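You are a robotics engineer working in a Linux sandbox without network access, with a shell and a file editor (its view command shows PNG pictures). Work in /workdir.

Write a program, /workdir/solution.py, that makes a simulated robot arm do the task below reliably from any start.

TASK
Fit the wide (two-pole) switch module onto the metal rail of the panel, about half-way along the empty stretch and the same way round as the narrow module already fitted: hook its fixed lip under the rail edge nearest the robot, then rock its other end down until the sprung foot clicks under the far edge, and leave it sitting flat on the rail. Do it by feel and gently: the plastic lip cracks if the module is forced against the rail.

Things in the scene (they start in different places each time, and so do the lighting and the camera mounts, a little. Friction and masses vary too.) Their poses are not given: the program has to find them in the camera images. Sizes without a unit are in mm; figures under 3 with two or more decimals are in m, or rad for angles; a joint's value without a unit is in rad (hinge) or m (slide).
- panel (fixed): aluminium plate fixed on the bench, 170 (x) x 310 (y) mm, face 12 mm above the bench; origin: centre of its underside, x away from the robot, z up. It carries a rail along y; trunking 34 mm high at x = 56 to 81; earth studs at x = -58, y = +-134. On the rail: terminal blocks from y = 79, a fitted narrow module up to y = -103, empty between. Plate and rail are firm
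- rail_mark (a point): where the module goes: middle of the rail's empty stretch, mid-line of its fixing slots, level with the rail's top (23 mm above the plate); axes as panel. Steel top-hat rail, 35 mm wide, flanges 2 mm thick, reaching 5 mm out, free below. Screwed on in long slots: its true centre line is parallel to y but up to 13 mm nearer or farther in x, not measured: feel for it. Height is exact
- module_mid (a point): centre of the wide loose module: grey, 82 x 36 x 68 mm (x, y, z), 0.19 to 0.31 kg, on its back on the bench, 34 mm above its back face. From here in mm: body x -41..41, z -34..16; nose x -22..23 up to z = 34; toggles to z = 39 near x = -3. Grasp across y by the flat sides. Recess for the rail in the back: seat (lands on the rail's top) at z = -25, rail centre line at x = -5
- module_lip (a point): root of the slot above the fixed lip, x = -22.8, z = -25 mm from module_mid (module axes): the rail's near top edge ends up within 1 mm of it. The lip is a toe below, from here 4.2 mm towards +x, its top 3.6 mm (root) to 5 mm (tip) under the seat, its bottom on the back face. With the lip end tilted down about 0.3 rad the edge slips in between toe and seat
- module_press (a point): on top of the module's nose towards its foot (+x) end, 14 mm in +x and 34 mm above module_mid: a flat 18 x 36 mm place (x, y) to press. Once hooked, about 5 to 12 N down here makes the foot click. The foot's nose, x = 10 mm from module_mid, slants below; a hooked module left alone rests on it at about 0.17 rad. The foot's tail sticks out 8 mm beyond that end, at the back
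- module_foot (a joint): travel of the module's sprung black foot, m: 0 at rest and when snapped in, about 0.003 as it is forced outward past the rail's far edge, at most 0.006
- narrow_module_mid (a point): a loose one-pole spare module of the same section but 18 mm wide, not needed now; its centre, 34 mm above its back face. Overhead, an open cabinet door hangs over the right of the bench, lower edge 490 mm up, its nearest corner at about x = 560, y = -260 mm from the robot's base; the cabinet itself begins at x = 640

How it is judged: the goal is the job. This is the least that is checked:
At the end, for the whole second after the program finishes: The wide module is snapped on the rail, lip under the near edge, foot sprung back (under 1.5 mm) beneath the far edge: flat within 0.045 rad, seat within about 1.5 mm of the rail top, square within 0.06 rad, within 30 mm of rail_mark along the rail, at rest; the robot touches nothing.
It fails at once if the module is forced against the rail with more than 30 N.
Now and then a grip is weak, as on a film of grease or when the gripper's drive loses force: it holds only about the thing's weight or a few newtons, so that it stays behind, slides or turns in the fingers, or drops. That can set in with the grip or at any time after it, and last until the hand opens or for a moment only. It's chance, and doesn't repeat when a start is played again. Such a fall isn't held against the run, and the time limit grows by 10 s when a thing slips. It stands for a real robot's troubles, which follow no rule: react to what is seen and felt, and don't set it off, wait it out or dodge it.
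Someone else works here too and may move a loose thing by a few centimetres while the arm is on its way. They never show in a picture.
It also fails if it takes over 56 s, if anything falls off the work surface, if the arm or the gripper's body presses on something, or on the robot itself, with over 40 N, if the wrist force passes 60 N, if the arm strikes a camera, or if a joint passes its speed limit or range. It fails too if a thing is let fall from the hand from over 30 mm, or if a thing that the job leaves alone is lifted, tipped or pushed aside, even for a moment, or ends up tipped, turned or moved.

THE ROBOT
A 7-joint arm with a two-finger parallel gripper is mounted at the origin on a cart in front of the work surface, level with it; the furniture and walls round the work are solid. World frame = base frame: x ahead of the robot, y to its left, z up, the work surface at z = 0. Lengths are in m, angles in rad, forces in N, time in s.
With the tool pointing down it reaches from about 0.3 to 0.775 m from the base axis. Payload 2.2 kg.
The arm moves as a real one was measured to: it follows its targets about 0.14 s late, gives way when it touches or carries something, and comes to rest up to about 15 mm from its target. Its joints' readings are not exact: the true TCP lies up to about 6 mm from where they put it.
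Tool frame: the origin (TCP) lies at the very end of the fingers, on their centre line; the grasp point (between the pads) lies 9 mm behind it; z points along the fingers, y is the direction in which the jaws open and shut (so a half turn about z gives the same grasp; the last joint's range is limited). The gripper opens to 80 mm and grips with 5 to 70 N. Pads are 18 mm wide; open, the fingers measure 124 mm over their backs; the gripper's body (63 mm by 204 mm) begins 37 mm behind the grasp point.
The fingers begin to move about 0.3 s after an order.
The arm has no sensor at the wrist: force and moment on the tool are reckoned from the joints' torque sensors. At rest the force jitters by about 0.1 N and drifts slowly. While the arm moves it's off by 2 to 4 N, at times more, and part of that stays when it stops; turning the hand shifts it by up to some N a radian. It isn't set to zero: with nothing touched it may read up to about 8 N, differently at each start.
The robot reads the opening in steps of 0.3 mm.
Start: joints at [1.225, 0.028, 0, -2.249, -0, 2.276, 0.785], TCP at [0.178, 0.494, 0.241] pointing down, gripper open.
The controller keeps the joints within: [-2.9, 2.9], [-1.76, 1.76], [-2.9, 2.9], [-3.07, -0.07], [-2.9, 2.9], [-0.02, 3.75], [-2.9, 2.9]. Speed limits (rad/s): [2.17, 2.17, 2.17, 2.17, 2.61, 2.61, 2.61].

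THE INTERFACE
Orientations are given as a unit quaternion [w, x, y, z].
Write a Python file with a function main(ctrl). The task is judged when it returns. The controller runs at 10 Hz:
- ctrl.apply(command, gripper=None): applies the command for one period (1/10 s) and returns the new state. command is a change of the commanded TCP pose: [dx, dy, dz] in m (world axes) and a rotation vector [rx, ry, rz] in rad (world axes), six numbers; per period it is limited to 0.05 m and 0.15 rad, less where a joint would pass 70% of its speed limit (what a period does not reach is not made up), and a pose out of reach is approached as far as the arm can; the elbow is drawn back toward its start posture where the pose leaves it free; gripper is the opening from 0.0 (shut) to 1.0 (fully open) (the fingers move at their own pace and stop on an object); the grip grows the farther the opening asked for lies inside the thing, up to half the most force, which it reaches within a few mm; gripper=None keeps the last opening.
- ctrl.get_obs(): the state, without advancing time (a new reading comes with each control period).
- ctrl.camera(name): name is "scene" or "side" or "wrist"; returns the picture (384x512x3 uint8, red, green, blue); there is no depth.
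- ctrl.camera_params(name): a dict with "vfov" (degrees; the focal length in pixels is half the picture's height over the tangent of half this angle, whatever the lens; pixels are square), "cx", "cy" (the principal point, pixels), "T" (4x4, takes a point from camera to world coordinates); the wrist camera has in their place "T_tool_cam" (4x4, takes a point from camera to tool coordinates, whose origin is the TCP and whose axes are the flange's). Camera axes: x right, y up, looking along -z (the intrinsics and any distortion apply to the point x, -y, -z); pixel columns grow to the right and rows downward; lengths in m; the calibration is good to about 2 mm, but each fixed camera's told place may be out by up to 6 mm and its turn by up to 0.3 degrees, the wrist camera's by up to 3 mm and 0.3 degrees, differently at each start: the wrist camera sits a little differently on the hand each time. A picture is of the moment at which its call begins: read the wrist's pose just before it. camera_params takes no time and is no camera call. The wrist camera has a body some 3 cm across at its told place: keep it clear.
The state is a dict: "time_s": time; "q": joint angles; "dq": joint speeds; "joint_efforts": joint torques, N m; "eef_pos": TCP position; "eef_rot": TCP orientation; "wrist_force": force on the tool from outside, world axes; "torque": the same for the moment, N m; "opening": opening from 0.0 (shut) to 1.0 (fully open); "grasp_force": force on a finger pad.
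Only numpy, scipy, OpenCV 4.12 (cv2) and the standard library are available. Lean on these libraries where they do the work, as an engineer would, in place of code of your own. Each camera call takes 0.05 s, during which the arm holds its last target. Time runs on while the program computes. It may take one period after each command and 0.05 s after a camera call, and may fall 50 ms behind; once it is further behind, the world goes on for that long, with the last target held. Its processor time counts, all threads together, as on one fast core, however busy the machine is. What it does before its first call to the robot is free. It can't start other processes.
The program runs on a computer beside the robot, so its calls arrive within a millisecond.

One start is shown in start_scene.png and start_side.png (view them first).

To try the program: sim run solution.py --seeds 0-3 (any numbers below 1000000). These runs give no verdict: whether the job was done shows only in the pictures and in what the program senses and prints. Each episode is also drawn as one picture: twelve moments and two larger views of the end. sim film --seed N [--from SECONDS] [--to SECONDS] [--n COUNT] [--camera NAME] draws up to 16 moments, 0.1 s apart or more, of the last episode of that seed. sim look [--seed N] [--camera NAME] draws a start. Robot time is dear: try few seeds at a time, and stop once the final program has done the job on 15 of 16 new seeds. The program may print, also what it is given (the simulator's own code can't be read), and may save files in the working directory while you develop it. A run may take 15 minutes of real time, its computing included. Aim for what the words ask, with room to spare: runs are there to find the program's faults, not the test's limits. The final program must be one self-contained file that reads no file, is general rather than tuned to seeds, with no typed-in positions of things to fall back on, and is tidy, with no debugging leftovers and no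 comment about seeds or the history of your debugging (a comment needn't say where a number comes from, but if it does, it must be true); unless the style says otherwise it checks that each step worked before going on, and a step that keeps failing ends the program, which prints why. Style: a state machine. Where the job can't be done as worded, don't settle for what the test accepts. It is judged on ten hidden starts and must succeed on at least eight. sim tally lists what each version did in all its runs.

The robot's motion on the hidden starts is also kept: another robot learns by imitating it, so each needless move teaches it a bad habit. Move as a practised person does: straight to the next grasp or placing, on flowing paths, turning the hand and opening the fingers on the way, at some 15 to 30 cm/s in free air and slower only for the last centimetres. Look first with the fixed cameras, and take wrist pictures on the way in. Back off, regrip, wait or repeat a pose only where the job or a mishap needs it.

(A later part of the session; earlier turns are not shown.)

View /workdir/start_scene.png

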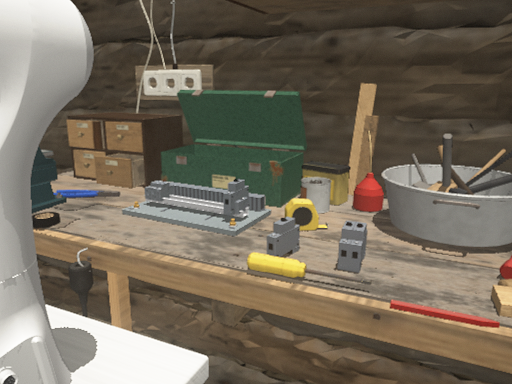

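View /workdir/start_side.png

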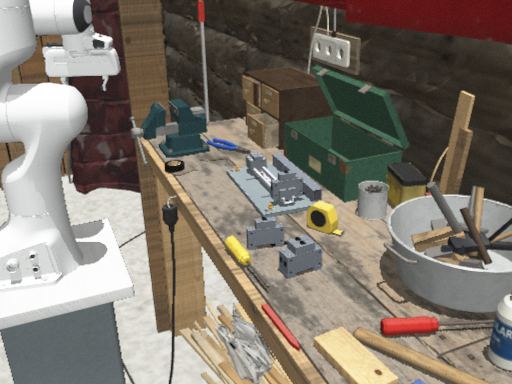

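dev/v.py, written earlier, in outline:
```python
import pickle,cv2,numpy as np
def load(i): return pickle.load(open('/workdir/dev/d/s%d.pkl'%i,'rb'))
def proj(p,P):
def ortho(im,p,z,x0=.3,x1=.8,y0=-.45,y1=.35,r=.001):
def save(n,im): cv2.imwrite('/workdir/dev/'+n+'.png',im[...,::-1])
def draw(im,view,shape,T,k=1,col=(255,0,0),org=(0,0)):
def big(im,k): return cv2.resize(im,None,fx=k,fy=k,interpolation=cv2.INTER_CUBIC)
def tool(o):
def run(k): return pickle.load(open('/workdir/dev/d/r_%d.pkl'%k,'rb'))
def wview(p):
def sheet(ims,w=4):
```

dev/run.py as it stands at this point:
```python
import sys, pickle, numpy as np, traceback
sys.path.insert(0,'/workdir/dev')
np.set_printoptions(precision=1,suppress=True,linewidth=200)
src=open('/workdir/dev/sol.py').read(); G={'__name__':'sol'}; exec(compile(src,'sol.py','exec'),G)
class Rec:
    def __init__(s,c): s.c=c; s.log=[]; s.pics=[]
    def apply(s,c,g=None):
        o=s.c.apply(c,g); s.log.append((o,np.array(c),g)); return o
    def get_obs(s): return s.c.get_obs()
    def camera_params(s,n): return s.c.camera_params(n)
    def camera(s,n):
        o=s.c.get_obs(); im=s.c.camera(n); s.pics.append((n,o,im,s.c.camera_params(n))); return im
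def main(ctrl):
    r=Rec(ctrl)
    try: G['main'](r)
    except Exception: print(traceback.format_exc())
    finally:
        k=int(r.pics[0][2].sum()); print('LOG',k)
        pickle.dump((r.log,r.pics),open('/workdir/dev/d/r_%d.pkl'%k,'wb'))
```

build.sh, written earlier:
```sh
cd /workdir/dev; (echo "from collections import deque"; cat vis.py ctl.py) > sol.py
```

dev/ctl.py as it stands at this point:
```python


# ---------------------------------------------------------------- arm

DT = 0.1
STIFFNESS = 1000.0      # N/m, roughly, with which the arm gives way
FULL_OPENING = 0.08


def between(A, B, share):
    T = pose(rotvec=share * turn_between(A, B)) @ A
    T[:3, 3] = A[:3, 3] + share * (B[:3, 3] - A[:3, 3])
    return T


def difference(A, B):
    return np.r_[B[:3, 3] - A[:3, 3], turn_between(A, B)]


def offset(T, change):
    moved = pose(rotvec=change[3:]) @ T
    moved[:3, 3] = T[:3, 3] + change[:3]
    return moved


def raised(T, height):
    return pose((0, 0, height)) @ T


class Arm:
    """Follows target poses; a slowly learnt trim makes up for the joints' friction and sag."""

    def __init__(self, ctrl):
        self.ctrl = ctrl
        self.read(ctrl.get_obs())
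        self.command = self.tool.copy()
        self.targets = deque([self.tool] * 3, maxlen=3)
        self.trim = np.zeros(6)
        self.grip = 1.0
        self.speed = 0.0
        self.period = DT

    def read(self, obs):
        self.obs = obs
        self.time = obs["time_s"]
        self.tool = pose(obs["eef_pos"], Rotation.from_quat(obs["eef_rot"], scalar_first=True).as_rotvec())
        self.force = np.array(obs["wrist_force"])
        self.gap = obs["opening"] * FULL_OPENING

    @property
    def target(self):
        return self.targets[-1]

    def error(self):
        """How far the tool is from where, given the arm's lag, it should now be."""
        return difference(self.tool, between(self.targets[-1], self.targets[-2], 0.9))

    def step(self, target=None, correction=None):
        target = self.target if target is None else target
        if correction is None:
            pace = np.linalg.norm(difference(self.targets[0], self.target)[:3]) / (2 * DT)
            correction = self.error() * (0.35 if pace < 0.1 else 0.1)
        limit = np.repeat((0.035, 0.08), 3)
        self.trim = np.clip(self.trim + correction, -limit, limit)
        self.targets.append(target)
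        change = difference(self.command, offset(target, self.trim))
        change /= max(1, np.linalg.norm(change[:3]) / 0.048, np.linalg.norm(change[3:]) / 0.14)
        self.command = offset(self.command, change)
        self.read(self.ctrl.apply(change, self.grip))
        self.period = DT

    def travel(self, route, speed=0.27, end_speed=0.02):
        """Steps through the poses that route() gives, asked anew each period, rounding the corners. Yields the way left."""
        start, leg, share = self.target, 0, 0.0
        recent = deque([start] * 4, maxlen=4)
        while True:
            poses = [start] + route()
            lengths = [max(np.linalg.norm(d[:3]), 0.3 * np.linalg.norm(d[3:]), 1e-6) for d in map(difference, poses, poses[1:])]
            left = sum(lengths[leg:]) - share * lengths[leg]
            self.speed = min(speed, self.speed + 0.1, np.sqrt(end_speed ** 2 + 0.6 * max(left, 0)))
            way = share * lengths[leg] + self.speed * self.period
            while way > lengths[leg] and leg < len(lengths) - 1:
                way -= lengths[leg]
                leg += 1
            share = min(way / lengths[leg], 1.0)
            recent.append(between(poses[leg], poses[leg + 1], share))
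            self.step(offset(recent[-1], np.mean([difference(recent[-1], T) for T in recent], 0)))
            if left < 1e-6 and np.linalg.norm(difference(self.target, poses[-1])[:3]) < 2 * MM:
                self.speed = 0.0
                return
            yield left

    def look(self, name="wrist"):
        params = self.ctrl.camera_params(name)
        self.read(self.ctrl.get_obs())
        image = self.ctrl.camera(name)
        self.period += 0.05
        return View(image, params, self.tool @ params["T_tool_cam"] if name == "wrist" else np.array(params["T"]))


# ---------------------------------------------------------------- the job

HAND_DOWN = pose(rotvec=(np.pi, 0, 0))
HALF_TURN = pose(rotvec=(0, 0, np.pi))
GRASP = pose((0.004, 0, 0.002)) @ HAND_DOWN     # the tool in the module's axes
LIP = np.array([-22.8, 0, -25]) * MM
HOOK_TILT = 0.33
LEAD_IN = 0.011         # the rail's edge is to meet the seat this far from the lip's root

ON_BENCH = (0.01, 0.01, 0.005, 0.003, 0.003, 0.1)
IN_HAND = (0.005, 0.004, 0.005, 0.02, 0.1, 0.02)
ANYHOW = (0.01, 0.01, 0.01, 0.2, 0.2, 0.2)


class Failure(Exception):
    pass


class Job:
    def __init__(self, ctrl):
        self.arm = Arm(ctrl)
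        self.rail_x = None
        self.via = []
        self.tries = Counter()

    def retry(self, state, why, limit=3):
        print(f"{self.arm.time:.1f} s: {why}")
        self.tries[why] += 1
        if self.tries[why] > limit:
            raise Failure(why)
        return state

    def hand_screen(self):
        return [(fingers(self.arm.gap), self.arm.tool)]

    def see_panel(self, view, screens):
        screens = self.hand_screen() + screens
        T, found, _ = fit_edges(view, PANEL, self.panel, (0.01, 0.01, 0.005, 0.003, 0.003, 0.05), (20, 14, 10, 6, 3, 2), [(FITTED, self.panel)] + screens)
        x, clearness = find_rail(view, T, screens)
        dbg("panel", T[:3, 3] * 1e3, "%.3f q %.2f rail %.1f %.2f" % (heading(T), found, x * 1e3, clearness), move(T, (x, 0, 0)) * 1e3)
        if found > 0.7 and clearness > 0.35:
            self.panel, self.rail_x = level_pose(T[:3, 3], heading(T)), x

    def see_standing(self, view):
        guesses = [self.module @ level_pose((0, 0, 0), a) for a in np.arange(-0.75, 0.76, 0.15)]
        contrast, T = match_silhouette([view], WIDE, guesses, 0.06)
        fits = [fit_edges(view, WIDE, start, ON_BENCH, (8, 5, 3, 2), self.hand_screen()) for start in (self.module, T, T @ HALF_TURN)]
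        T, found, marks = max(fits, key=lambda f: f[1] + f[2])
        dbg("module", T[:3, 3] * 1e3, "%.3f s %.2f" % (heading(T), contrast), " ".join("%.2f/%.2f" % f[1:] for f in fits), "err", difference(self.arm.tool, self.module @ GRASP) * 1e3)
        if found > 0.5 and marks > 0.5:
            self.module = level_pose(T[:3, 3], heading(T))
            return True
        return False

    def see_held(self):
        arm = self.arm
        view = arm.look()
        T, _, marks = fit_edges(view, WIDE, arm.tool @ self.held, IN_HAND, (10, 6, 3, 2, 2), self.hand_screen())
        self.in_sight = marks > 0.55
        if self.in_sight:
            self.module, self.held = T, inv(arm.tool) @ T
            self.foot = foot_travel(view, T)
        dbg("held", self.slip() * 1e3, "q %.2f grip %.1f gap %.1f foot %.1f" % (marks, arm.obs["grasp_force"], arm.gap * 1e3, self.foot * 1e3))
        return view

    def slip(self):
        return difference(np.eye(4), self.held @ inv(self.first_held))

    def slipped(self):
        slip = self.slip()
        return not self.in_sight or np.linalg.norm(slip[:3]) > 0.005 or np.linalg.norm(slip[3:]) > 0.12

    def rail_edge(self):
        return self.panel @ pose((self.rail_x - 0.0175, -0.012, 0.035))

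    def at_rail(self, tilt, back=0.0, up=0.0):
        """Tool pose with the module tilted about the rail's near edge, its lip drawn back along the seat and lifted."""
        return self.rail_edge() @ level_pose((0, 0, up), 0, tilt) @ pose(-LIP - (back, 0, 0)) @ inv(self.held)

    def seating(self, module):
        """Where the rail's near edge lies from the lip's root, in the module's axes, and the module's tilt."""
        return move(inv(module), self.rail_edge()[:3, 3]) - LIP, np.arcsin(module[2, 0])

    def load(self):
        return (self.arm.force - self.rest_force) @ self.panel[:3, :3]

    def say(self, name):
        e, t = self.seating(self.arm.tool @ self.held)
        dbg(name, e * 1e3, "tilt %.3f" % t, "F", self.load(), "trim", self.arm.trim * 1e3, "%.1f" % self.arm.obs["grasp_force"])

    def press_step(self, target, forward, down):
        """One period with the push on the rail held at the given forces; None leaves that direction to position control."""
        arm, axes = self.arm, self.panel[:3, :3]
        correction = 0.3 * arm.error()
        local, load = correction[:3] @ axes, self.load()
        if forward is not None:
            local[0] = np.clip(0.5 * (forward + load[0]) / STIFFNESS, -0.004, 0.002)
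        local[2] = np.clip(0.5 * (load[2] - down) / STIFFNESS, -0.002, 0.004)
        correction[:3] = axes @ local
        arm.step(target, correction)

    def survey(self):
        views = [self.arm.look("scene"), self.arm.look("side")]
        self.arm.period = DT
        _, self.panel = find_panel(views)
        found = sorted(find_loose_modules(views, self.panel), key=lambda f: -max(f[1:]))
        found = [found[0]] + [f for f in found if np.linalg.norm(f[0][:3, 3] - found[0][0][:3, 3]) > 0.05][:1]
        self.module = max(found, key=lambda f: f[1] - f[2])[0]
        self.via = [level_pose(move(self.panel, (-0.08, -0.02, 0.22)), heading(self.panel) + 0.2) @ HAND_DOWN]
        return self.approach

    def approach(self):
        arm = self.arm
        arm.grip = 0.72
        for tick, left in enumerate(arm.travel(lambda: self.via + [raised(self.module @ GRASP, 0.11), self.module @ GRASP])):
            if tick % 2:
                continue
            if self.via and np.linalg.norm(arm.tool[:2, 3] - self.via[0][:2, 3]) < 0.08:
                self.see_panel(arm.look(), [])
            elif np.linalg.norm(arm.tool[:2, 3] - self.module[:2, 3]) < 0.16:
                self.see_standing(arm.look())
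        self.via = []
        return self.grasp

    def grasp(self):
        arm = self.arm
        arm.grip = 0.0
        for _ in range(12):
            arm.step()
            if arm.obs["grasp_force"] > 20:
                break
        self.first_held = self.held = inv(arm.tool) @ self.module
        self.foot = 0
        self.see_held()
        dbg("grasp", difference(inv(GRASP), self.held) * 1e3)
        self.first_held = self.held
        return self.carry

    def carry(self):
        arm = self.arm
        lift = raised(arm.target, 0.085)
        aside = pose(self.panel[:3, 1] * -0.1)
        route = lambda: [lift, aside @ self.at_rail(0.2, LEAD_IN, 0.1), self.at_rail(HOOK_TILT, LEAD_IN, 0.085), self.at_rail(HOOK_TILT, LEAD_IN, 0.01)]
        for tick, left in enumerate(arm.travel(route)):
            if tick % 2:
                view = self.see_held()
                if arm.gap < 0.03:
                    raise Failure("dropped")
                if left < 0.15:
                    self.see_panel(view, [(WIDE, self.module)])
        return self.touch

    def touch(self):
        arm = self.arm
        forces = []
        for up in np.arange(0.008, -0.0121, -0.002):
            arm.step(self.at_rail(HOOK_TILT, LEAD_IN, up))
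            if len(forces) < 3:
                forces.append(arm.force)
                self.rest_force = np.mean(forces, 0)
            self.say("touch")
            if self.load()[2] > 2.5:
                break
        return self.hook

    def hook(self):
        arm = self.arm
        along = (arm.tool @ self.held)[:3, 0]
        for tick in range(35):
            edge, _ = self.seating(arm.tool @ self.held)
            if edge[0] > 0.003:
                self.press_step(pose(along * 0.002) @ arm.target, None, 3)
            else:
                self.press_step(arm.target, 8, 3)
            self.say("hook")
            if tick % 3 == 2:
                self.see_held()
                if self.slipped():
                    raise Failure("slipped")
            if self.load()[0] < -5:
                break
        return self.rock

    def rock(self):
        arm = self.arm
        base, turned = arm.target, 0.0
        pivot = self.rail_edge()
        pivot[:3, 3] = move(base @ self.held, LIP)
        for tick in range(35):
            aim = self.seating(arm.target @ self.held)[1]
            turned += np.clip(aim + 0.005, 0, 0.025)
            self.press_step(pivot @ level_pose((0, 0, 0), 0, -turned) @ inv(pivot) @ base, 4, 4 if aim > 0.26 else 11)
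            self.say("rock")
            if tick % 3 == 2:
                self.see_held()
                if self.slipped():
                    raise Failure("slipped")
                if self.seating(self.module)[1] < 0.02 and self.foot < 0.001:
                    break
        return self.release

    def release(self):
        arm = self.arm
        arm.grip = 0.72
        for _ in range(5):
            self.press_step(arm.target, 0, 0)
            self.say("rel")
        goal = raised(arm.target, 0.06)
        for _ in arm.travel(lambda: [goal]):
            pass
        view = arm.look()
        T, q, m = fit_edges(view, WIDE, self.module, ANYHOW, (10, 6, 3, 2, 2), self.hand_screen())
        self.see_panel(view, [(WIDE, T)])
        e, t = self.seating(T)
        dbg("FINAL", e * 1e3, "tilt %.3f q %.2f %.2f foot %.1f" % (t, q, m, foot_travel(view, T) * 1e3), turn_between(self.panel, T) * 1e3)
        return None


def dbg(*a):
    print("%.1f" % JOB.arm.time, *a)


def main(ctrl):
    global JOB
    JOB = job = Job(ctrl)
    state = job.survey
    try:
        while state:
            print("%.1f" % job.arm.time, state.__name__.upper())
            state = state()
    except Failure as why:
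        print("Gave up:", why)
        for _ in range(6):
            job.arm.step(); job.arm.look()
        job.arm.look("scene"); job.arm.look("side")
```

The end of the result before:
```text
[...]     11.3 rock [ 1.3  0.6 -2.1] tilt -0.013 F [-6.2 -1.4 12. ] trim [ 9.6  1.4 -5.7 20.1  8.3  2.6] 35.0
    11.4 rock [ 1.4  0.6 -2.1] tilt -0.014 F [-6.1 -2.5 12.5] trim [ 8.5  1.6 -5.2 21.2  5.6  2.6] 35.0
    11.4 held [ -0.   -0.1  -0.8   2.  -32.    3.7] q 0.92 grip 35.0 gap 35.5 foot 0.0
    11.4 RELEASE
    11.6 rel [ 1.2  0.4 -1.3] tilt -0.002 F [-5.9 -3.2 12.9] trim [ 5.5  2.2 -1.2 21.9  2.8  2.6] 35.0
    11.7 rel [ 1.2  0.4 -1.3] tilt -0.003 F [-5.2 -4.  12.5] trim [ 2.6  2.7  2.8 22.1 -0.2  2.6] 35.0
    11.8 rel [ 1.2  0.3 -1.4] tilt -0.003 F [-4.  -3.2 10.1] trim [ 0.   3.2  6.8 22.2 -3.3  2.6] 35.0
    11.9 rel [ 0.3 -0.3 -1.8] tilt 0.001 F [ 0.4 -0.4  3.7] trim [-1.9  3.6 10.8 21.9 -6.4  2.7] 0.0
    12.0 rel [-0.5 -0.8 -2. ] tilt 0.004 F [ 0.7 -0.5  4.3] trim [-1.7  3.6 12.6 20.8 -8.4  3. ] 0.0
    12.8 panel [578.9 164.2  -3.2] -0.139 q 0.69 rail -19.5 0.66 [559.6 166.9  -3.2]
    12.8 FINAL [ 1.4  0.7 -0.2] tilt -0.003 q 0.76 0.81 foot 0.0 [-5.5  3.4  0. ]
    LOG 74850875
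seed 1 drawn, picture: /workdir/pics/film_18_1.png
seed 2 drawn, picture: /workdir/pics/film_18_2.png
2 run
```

```bash
cd /workdir/dev; cat > t7.py <<'E'
from v import *
np.set_printoptions(precision=1)
for k in (62406050,74850875):
    log,pics=run(k)
    t=np.array([o['time_s'] for o,_,_ in log]); p=np.array([o['eef_pos'] for o,_,_ in log]); c=pics[0][1]['eef_pos']+np.cumsum([x[1][:3] for x in log],0)
    n=np.searchsorted(t,7.7)
    for d in (.15,.18,.2,.22,.24,.26,.28,.3):
        ci=np.stack([np.interp(t-d,t-.1,c[:,j]) for j in range(3)],1); print(d,(p-ci)[:n].std(0)*1e3,end=' | ')
    print()
    ci=np.stack([np.interp(t-.24,t-.1,c[:,j]) for j in range(3)],1)
    for i in range(24,70): print('%.2f'%t[i],c[i]*1e3,p[i]*1e3,(p-ci)[i]*1e3,log[i][0]['wrist_force'],log[i][2])
    break
E
python3 t7.py
```

```text
0.15 [10.4 15.6 12.2] | 0.18 [ 8.5 10.7  9.9] | 0.2 [7.6 7.6 8.5] | 0.22 [7.  5.3 7.4] | 0.24 [6.8 4.  6.3] | 0.26 [7.1 4.8 5.2] | 0.28 [7.7 7.2 4.3] | 0.3 [ 8.7 10.3  3.9] | 
2.93 [496.4  11.  180.9] [514.1  48.4 182.2] [ 9.5 -4.8 -7.4] [-5.9 -2.5 -0.4] 0.72
3.03 [490.8 -15.7 175.7] [508.   15.8 174.6] [ 9.2 -7.3 -8.7] [-4.  -2.4 -0.9] 0.72
3.13 [485.5 -41.9 170.6] [501.  -13.7 169.1] [ 8.  -8.6 -8.7] [-5.3 -2.3 -0.7] 0.72
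3.28 [478.8 -72.2 163.8] [491.5 -48.3 163.6] [ 6.4 -4.3 -6.5] [-5.7 -2.3 -0.6] 0.72
3.38 [ 472.6 -101.6  157. ] [485.9 -68.4 160. ] [ 5.2 -4.3 -5.6] [-6.5 -1.8 -0.2] 0.72
3.53 [ 467.  -126.8  142.3] [ 475.8 -101.   155. ] [ 3.5  2.3 -1. ] [-4.9 -1.5 -1.9] 0.72
3.63 [ 462.8 -145.2  123.3] [ 469.6 -119.5  149.5] [1.1 0.6 3.3] [-6.1 -3.  -0.9] 0.72
3.78 [ 461.2 -153.    99.5] [ 460.7 -143.9  132.7] [-1.9  1.8 11. ] [-7.3 -2.3 -1. ] 0.72
3.88 [ 461.2 -153.5   73.7] [ 458.5 -151.6  116.6] [-3.1 -0.7 10.7] [-6.9 -3.7  1. ] 0.72
4.03 [ 461.6 -152.4   52.9] [ 455.6 -152.5   84.8] [-5.6  1.  12.5] [-7.8 -1.6 -1.6] 0.72
4.13 [ 462.3 -151.2   38.2] [ 454.3 -149.7   64.7] [-7.2  3.   6.2] [-6.5 -3.1 -1.3] 0.72
4.28 [ 463.3 -150.7   30.9] [ 454.4 -146.9   41.2] [-8.   4.3  3.5] [-7.7 -1.4 -1.4] 0.72
4.38 [ 466.3 -150.3   27.9] [ 455.8 -146.9   32.4] [-7.2  3.9 -0.4] [-8.3 -1.4 -2.4] 0.72
4.48 [ 468.7 -150.1   28.9] [ 458.5 -147.3   28.2] [-6.5  3.2 -0.8] [-7.4 -3.2 -2.1] 0.0
4.58 [ 470.3 -149.7   30.4] [ 461.8 -147.5   27.8] [-5.9  2.7 -0.7] [-7.2 -2.7 -1.8] 0.0
4.68 [ 470.7 -149.2   32.1] [ 464.8 -147.6   28.9] [-4.8  2.3 -0.9] [-7.7 -2.6 -1.3] 0.0
4.78 [ 470.  -148.7   33.4] [ 466.7 -147.4   29.6] [-3.8  2.  -1.8] [-7.3 -2.2 -0.9] 0.0
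4.88 [ 468.7 -148.2   34.5] [ 467.1 -147.1   29.7] [-3.1  1.7 -3.2] [-7.  -2.5 -0.4] 0.0
4.98 [ 467.2 -147.9   35.5] [ 467.1 -147.3   29.6] [-2.1  1.1 -4.5] [-7.3 -2.8  0.9] 0.0
5.13 [ 465.7 -147.4   40.3] [ 467.2 -147.3   29.7] [ 0.1  0.5 -6.1] [-6.5 -2.2 -0.6] 0.0
5.23 [ 464.2 -147.    50.2] [ 467.5 -147.5   30.2] [ 1.4  0.  -8.8] [-6.9 -1.7 -2.6] 0.0
5.38 [ 462.6 -146.5   71.6] [ 469.6 -147.5   35. ] [  5.5  -0.5 -16.6] [-6.9 -2.1 -3.7] 0.0
5.48 [ 463.7 -142.4   94.7] [ 471.1 -147.4   45.3] [  8.   -0.8 -20.6] [-7.2 -2.4 -4.8] 0.0
5.63 [ 468.8 -129.1  116.4] [ 474.9 -146.1   73.1] [ 10.8  -4.5 -23. ] [-7.6 -4.  -3.3] 0.0
5.73 [ 476.4 -109.4  133.4] [ 478.5 -139.3   93.9] [ 11.1  -6.7 -16.7] [-7.3 -3.4 -2.2] 0.0
5.88 [488.3 -79.9 141.7] [ 486.2 -117.1  121.4] [  9.   -9.7 -12.5] [-7.9 -3.3 -2.7] 0.0
5.98 [501.3 -48.3 146.6] [493.3 -93.9 132.5] [ 8.2 -6.2 -7. ] [-9.4 -5.  -2.8] 0.0
6.13 [514.9 -16.3 151.1] [502.6 -51.  139. ] [ 0.3 -4.8 -7.9] [-7.7 -2.4 -4.1] 0.0
6.23 [528.9  14.5 155.4] [509.1 -24.1 141.6] [-2.2  0.8 -8.4] [-7.4 -2.6 -4. ] 0.0
6.38 [543.6  45.7 159.9] [520.8  14.6 149.4] [-9.1 -2.  -6.3] [-7.7 -3.5 -3.4] 0.0
6.48 [558.5  76.  164.1] [530.3  37.6 155.8] [-9.4  0.2 -2.9] [-5.7 -4.4 -4.6] 0.0
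6.63 [568.  107.8 165.4] [545.9  73.  163.3] [-13.2  -5.2  -0.8] [-5.6 -3.  -3.1] 0.0
6.73 [573.4 139.6 164.7] [555.3  96.1 165.3] [-10.2  -3.2   0.2] [-6.4 -4.5 -3.7] 0.0
6.88 [572.6 171.7 160.4] [563.6 134.  163.1] [-9.7 -7.7 -1.2] [-6.  -3.2 -4.3] 0.0
6.98 [568.6 197.1 150.3] [565.3 159.  159.2] [-7.5 -4.1 -2.4] [-5.2 -3.6 -2.9] 0.0
7.13 [566.  213.1 134.6] [560.5 194.8 147.7] [-7.9 -3.3 -1.5] [-8.2 -2.3 -3. ] 0.0
7.23 [564.7 221.4 117. ] [557.8 209.7 137.1] [-8.9  0.9 -1.7] [-7.  -2.5 -3.4] 0.0
7.38 [565.2 221.   97.8] [554.3 220.2 115.9] [-10.4  -1.2   0.1] [-7.6 -3.4 -3.7] 0.0
7.48 [566.  220.4  84.2] [553.8 220.2 101. ] [-11.3  -0.9  -1.9] [-8.2 -1.9 -3.9] 0.0
7.63 [566.7 219.8  77.1] [555.5 216.2  81.2] [-10.6  -4.1  -2.5] [-5.9 -3.5 -5.3] 0.0
7.73 [568.5 218.9  73.3] [557.3 214.5  72.9] [-9.2 -5.4 -6.1] [-6.3 -3.1 -4.2] 0.0
7.83 [569.6 218.8  71.5] [559.4 214.2  68.3] [-8.4 -5.1 -6.5] [-7.  -3.2 -4.1] 0.0
7.93 [570.  218.7  70.2] [561.  214.6  66.1] [-8.1 -4.3 -6.1] [-6.8 -3.8 -4.2] 0.0
8.03 [569.8 218.4  69. ] [562.1 215.   65.5] [-7.7 -3.7 -5.2] [-6.3 -3.9 -3.5] 0.0
8.13 [569.2 218.   67.3] [562.4 215.3  65.2] [-7.4 -3.3 -4.3] [-6.5 -3.6 -3.2] 0.0
8.23 [568.5 217.6  65.1] [562.3 215.2  64.5] [-7.1 -3.  -3.5] [-6.5 -3.1 -3.3] 0.0
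```

```bash
cd /workdir/dev; python3 - <<'E'
s=open('ctl.py').read()
s=s.replace("self.targets = deque([self.tool] * 3, maxlen=3)","self.orders = deque([(self.time - 1, self.tool), (self.time - DT, self.tool)], maxlen=6)")
a=s.index("    @property\n    def target"); b=s.index("        limit = np.repeat")
s=s[:a]+'''    @property
    def target(self):
        return self.orders[-1][1]

    def due(self, ahead=0.0):
        """Where, given the arm's lag, the tool should be by now."""
        times = [time for time, _ in self.orders]
        at = np.interp(self.time - LAG + ahead, times, range(len(times)))
        i = min(int(at), len(times) - 2)
        return between(self.orders[i][1], self.orders[i + 1][1], at - i)

    def error(self):
        return difference(self.tool, self.due())

    def step(self, target=None, correction=None):
        target = self.target if target is None else target
        if correction is None:
            velocity = difference(self.due(), self.due(DT)) / DT
            correction = 0.3 * self.error()
            # Falling behind along the way does no harm and ends by itself, so only the error across it is trimmed.
            for part, slow in ((slice(0, 3), 0.03), (slice(3, 6), 0.15)):
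                v = velocity[part]
                correction[part] -= v * (v @ correction[part]) / (v @ v + slow ** 2)
'''+s[b:]
s=s.replace("self.targets.append(target)","self.orders.append((self.time + self.period - DT, target))")
s=s.replace("DT = 0.1\n","DT = 0.1\nLAG = 0.25              # s from an order until the tool is there\n")
s=s.replace("end_speed ** 2 + 0.6 *","end_speed ** 2 + 0.45 *")
s=s.replace("GRASP = pose((0.004, 0, 0.002))","GRASP = pose((0.004, 0, 0.003))")
s=s.replace("np.clip(aim + 0.005, 0, 0.025)","np.clip(aim + 0.005, 0, 0.025 if aim > 0.06 else 0.013)")
s=s.replace("base, 4, 4 if aim > 0.26 else 11)","base, 4 if aim > 0.12 else 2, 4 if aim > 0.24 else 8)")
s=s.replace("self.press_step(arm.target, 0, 0)","self.press_step(arm.target, 0, 1)")
open('ctl.py','w').write(s)
E
sh build.sh; cd ..; sim run dev/run.py --seeds 3-10 > dev/o.txt; grep -E "^seed.*ran|peaks|grasp \[|FINAL|Gave|LOG|Error|rror" dev/o.txt; grep -B3 GRASP dev/o.txt | cut -c1-150
```

```text
seed 3: ran (14.25 s, 0.25 s of it while the program computed)
  peaks (forces smoothed over 0.04 s; joint_speed as a share of its limit): {'wrist_N': 13.42, 'joint_speed': 0.4}; upsets: ['module was moved 25 mm at 3.1 s']
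    5.4 grasp [ -4.7   0.6  -3.3 -11.5  -8.8  10.2]
    Gave up: slipped
    LOG 67423459
seed 4: ran (14.03 s, 0.23 s of it while the program computed)
  peaks (forces smoothed over 0.04 s; joint_speed as a share of its limit): {'wrist_N': 6.37, 'joint_speed': 0.38}
    4.9 grasp [ -5.6   0.5   3.  -13.2  -4.7  12. ]
    12.7 FINAL [ 1.2 -1.4  1.6] tilt 0.005 q 0.85 0.81 foot -0.2 [-1.7 -4.9 -2.2]
    LOG 65217926
seed 5: ran (14.92 s, 0.23 s of it while the program computed)
  peaks (forces smoothed over 0.04 s; joint_speed as a share of its limit): {'wrist_N': 8.64, 'joint_speed': 0.37}
    5.4 grasp [ -5.3   1.2  -1.3 -18.1  -3.8  11.9]
    13.6 FINAL [1.3 0.2 1.3] tilt -0.002 q 0.76 0.80 foot 0.0 [-1.7  2.5  4.6]
    LOG 53209199
seed 6: ran (11.74 s, 0.24 s of it while the program computed)
  peaks (forces smoothed over 0.04 s; joint_speed as a share of its limit): {'wrist_N': 4.7, 'joint_speed': 0.38}
    5.4 grasp [-4.9 -2.6 -1.  -6.1 -7.7 -2.4]
    Gave up: slipped
    LOG 59075169
seed 7: ran (14.07 s, 0.28 s of it while the program computed)
  peaks (forces smoothed over 0.04 s; joint_speed as a share of its limit): {'wrist_N': 7.68, 'joint_speed': 0.33}
    5.0 grasp [ -6.1  -0.4   0.7 -13.2  -5.4  -5.2]
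    12.7 FINAL [0.3 0.2 0.8] tilt -0.004 q 0.78 0.80 foot 0.0 [-2.9  4.6  2.8]
    LOG 57349569
seed 8: ran (14.97 s, 0.23 s of it while the program computed)
  peaks (forces smoothed over 0.04 s; joint_speed as a share of its limit): {'wrist_N': 6.15, 'joint_speed': 0.29}; upsets: ['module was moved 16 mm at 3.8 s']
    5.6 grasp [ -4.1  -0.8  -4.7 -15.2  -6.   -4.9]
    13.6 FINAL [ 0.5  0.3 -1.4] tilt -0.006 q 0.81 0.79 foot 0.0 [-6.2  5.1  4.7]
    LOG 77371986
seed 9: ran (11.52 s, 0.23 s of it while the program computed)
  peaks (forces smoothed over 0.04 s; joint_speed as a share of its limit): {'wrist_N': 19.39, 'joint_speed': 0.54}; upsets: ['module was moved 22 mm at 3.7 s']
    5.5 grasp [  9.9  -8.3  -9.2  -4.  -13.4 838.4]
    Gave up: slipped
    LOG 52459197
seed 10: ran (10.68 s, 0.23 s of it while the program computed)
  peaks (forces smoothed over 0.04 s; joint_speed as a share of its limit): {'wrist_N': 7.85, 'joint_speed': 0.34}
    4.9 grasp [-5.  -1.3  2.4 -6.1 -5.9 -3.8]
    Gave up: slipped
    LOG 64754151
    4.2 module [ 441.  -234.7   30.7] 0.006 s 0.82 0.81/0.82 0.81/0.82 0.75/0.76 err [  2.8  -8.8 -83.9  -4.    6.5  -2.5]
    4.4 module [ 440.7 -234.7   31.1] 0.009 s 0.75 0.80/0.75 0.80/0.75 0.70/0.73 err [ -2.5  -4.4 -41.5   5.9  -6.9  -2.4]
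    4.7 module [ 440.8 -234.6   32.4] 0.009 s 0.60 0.77/0.82 0.77/0.82 0.71/0.73 err [ -3.4  -1.3  -9.9   8.2 -14.2  -0.2]
    4.8 GRASP
--
    3.7 module [ 477.2 -128.3   26.8] -0.010 s 0.79 0.79/0.79 0.79/0.79 0.68/0.66 err [   9.5  -21.2 -114.   -32.8   19.9  -33.3]
    3.9 module [ 477.1 -128.    27.8] -0.013 s 0.77 0.85/0.76 0.85/0.76 0.75/0.71 err [ 11.7  -6.4 -70.4 -15.6  13.7  -1.8]
    4.2 module [ 476.8 -128.1   28. ] -0.015 s 0.76 0.80/0.68 0.80/0.68 0.67/0.71 err [  4.4  -7.4 -28.6   5.4  -5.6  -4.1]
    4.3 GRASP
--
    4.1 module [ 455.3 -243.2   27.4] -0.159 s 0.79 0.85/0.79 0.85/0.79 0.78/0.69 err [   3.1  -35.4 -113.4  -11.2   15.4  -30.3]
    4.3 module [ 455.3 -242.4   28.7] -0.166 s 0.83 0.88/0.82 0.88/0.82 0.79/0.82 err [ -0.5  -7.6 -71.2   4.2  -1.7   3.2]
    4.6 module [ 454.9 -242.3   28.9] -0.165 s 0.75 0.84/0.80 0.84/0.80 0.73/0.72 err [ -4.6  -5.1 -27.6   9.3 -14.2  -6.1]
    4.8 GRASP
--
    4.1 module [ 433.  -240.5   32.2] 0.211 s 0.76 0.82/0.87 0.82/0.87 0.69/0.73 err [  7.1 -16.5 -97.2 -16.2  19.2   3. ]
    4.4 module [ 432.7 -240.4   32.9] 0.210 s 0.74 0.81/0.80 0.81/0.80 0.78/0.81 err [ -0.7  -7.6 -53.8   3.7  -2.3   0.9]
    4.6 module [ 432.6 -240.3   33.4] 0.211 s 0.76 0.79/0.80 0.79/0.80 0.73/0.78 err [ -4.6  -4.1 -16.9  10.8 -16.4  -4.7]
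    4.8 GRASP
--
    3.7 module [ 473.  -131.1   29.7] -0.131 s 0.80 0.83/0.84 0.83/0.84 0.70/0.68 err [  10.3  -25.5 -116.6  -34.1   21.6  -12.1]
    3.9 module [ 473.1 -130.7   31.1] -0.135 s 0.80 0.89/0.83 0.89/0.83 0.76/0.74 err [ 10.5  -7.1 -73.9 -13.8  12.4   1.6]
    4.2 module [ 472.9 -130.6   31.5] -0.135 s 0.78 0.82/0.80 0.82/0.80 0.69/0.72 err [  2.2  -7.5 -30.3   7.2  -6.8  -5.2]
    4.4 GRASP
--
    4.3 module [ 449.6 -258.4   30.8] -0.150 s 0.82 0.85/0.84 0.85/0.84 0.71/0.71 err [  5.4   2.1 -83.6   4.8  -2.    3.3]
    4.6 module [ 449.3 -257.9   30.6] -0.155 s 0.80 0.80/0.81 0.81/0.81 0.71/0.77 err [ -0.8   0.8 -38.3   8.2 -11.6  -0.3]
    4.8 module [ 449.3 -257.8   32. ] -0.154 s 0.62 0.81/0.88 0.81/0.88 0.72/0.77 err [ -3.   -1.2  -7.7   6.6 -13.6  -6.7]
    5.0 GRASP
--
    4.3 module [ 442.9 -268.3   29.3] 2.884 s 0.68 0.75/0.64 0.75/0.64 0.80/0.67 err [  6.7 -16.7 -74.    0.9   4.3  13.2]
    4.6 module [ 442.4 -268.    31.2] -0.255 s 0.61 0.65/0.66 0.65/0.66 0.78/0.78 err [ -11.1   -6.4  -34.2   32.5   16.1 3034.6]
    4.8 module [ 442.4 -268.2   31.1] -0.257 s 0.59 0.68/0.70 0.68/0.70 0.64/0.61 err [  -6.5   -5.8  -25.5   -1.2  -12.4 -359.4]
    5.0 GRASP
--
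    3.7 module [ 453.2 -109.5   28.8] -0.096 s 0.77 0.90/0.89 0.90/0.89 0.75/0.74 err [   7.2  -18.9 -107.3  -37.6   19.1    3.4]
    3.9 module [ 452.9 -109.4   28.8] -0.098 s 0.76 0.86/0.78 0.86/0.77 0.77/0.77 err [ 11.9  -7.  -65.  -21.8  17.6   4.5]
    4.2 module [ 452.4 -109.6   29. ] -0.097 s 0.72 0.80/0.70 0.80/0.70 0.67/0.69 err [  5.9  -6.7 -27.3   4.1  -3.8  -4.4]
    4.3 GRASP
```

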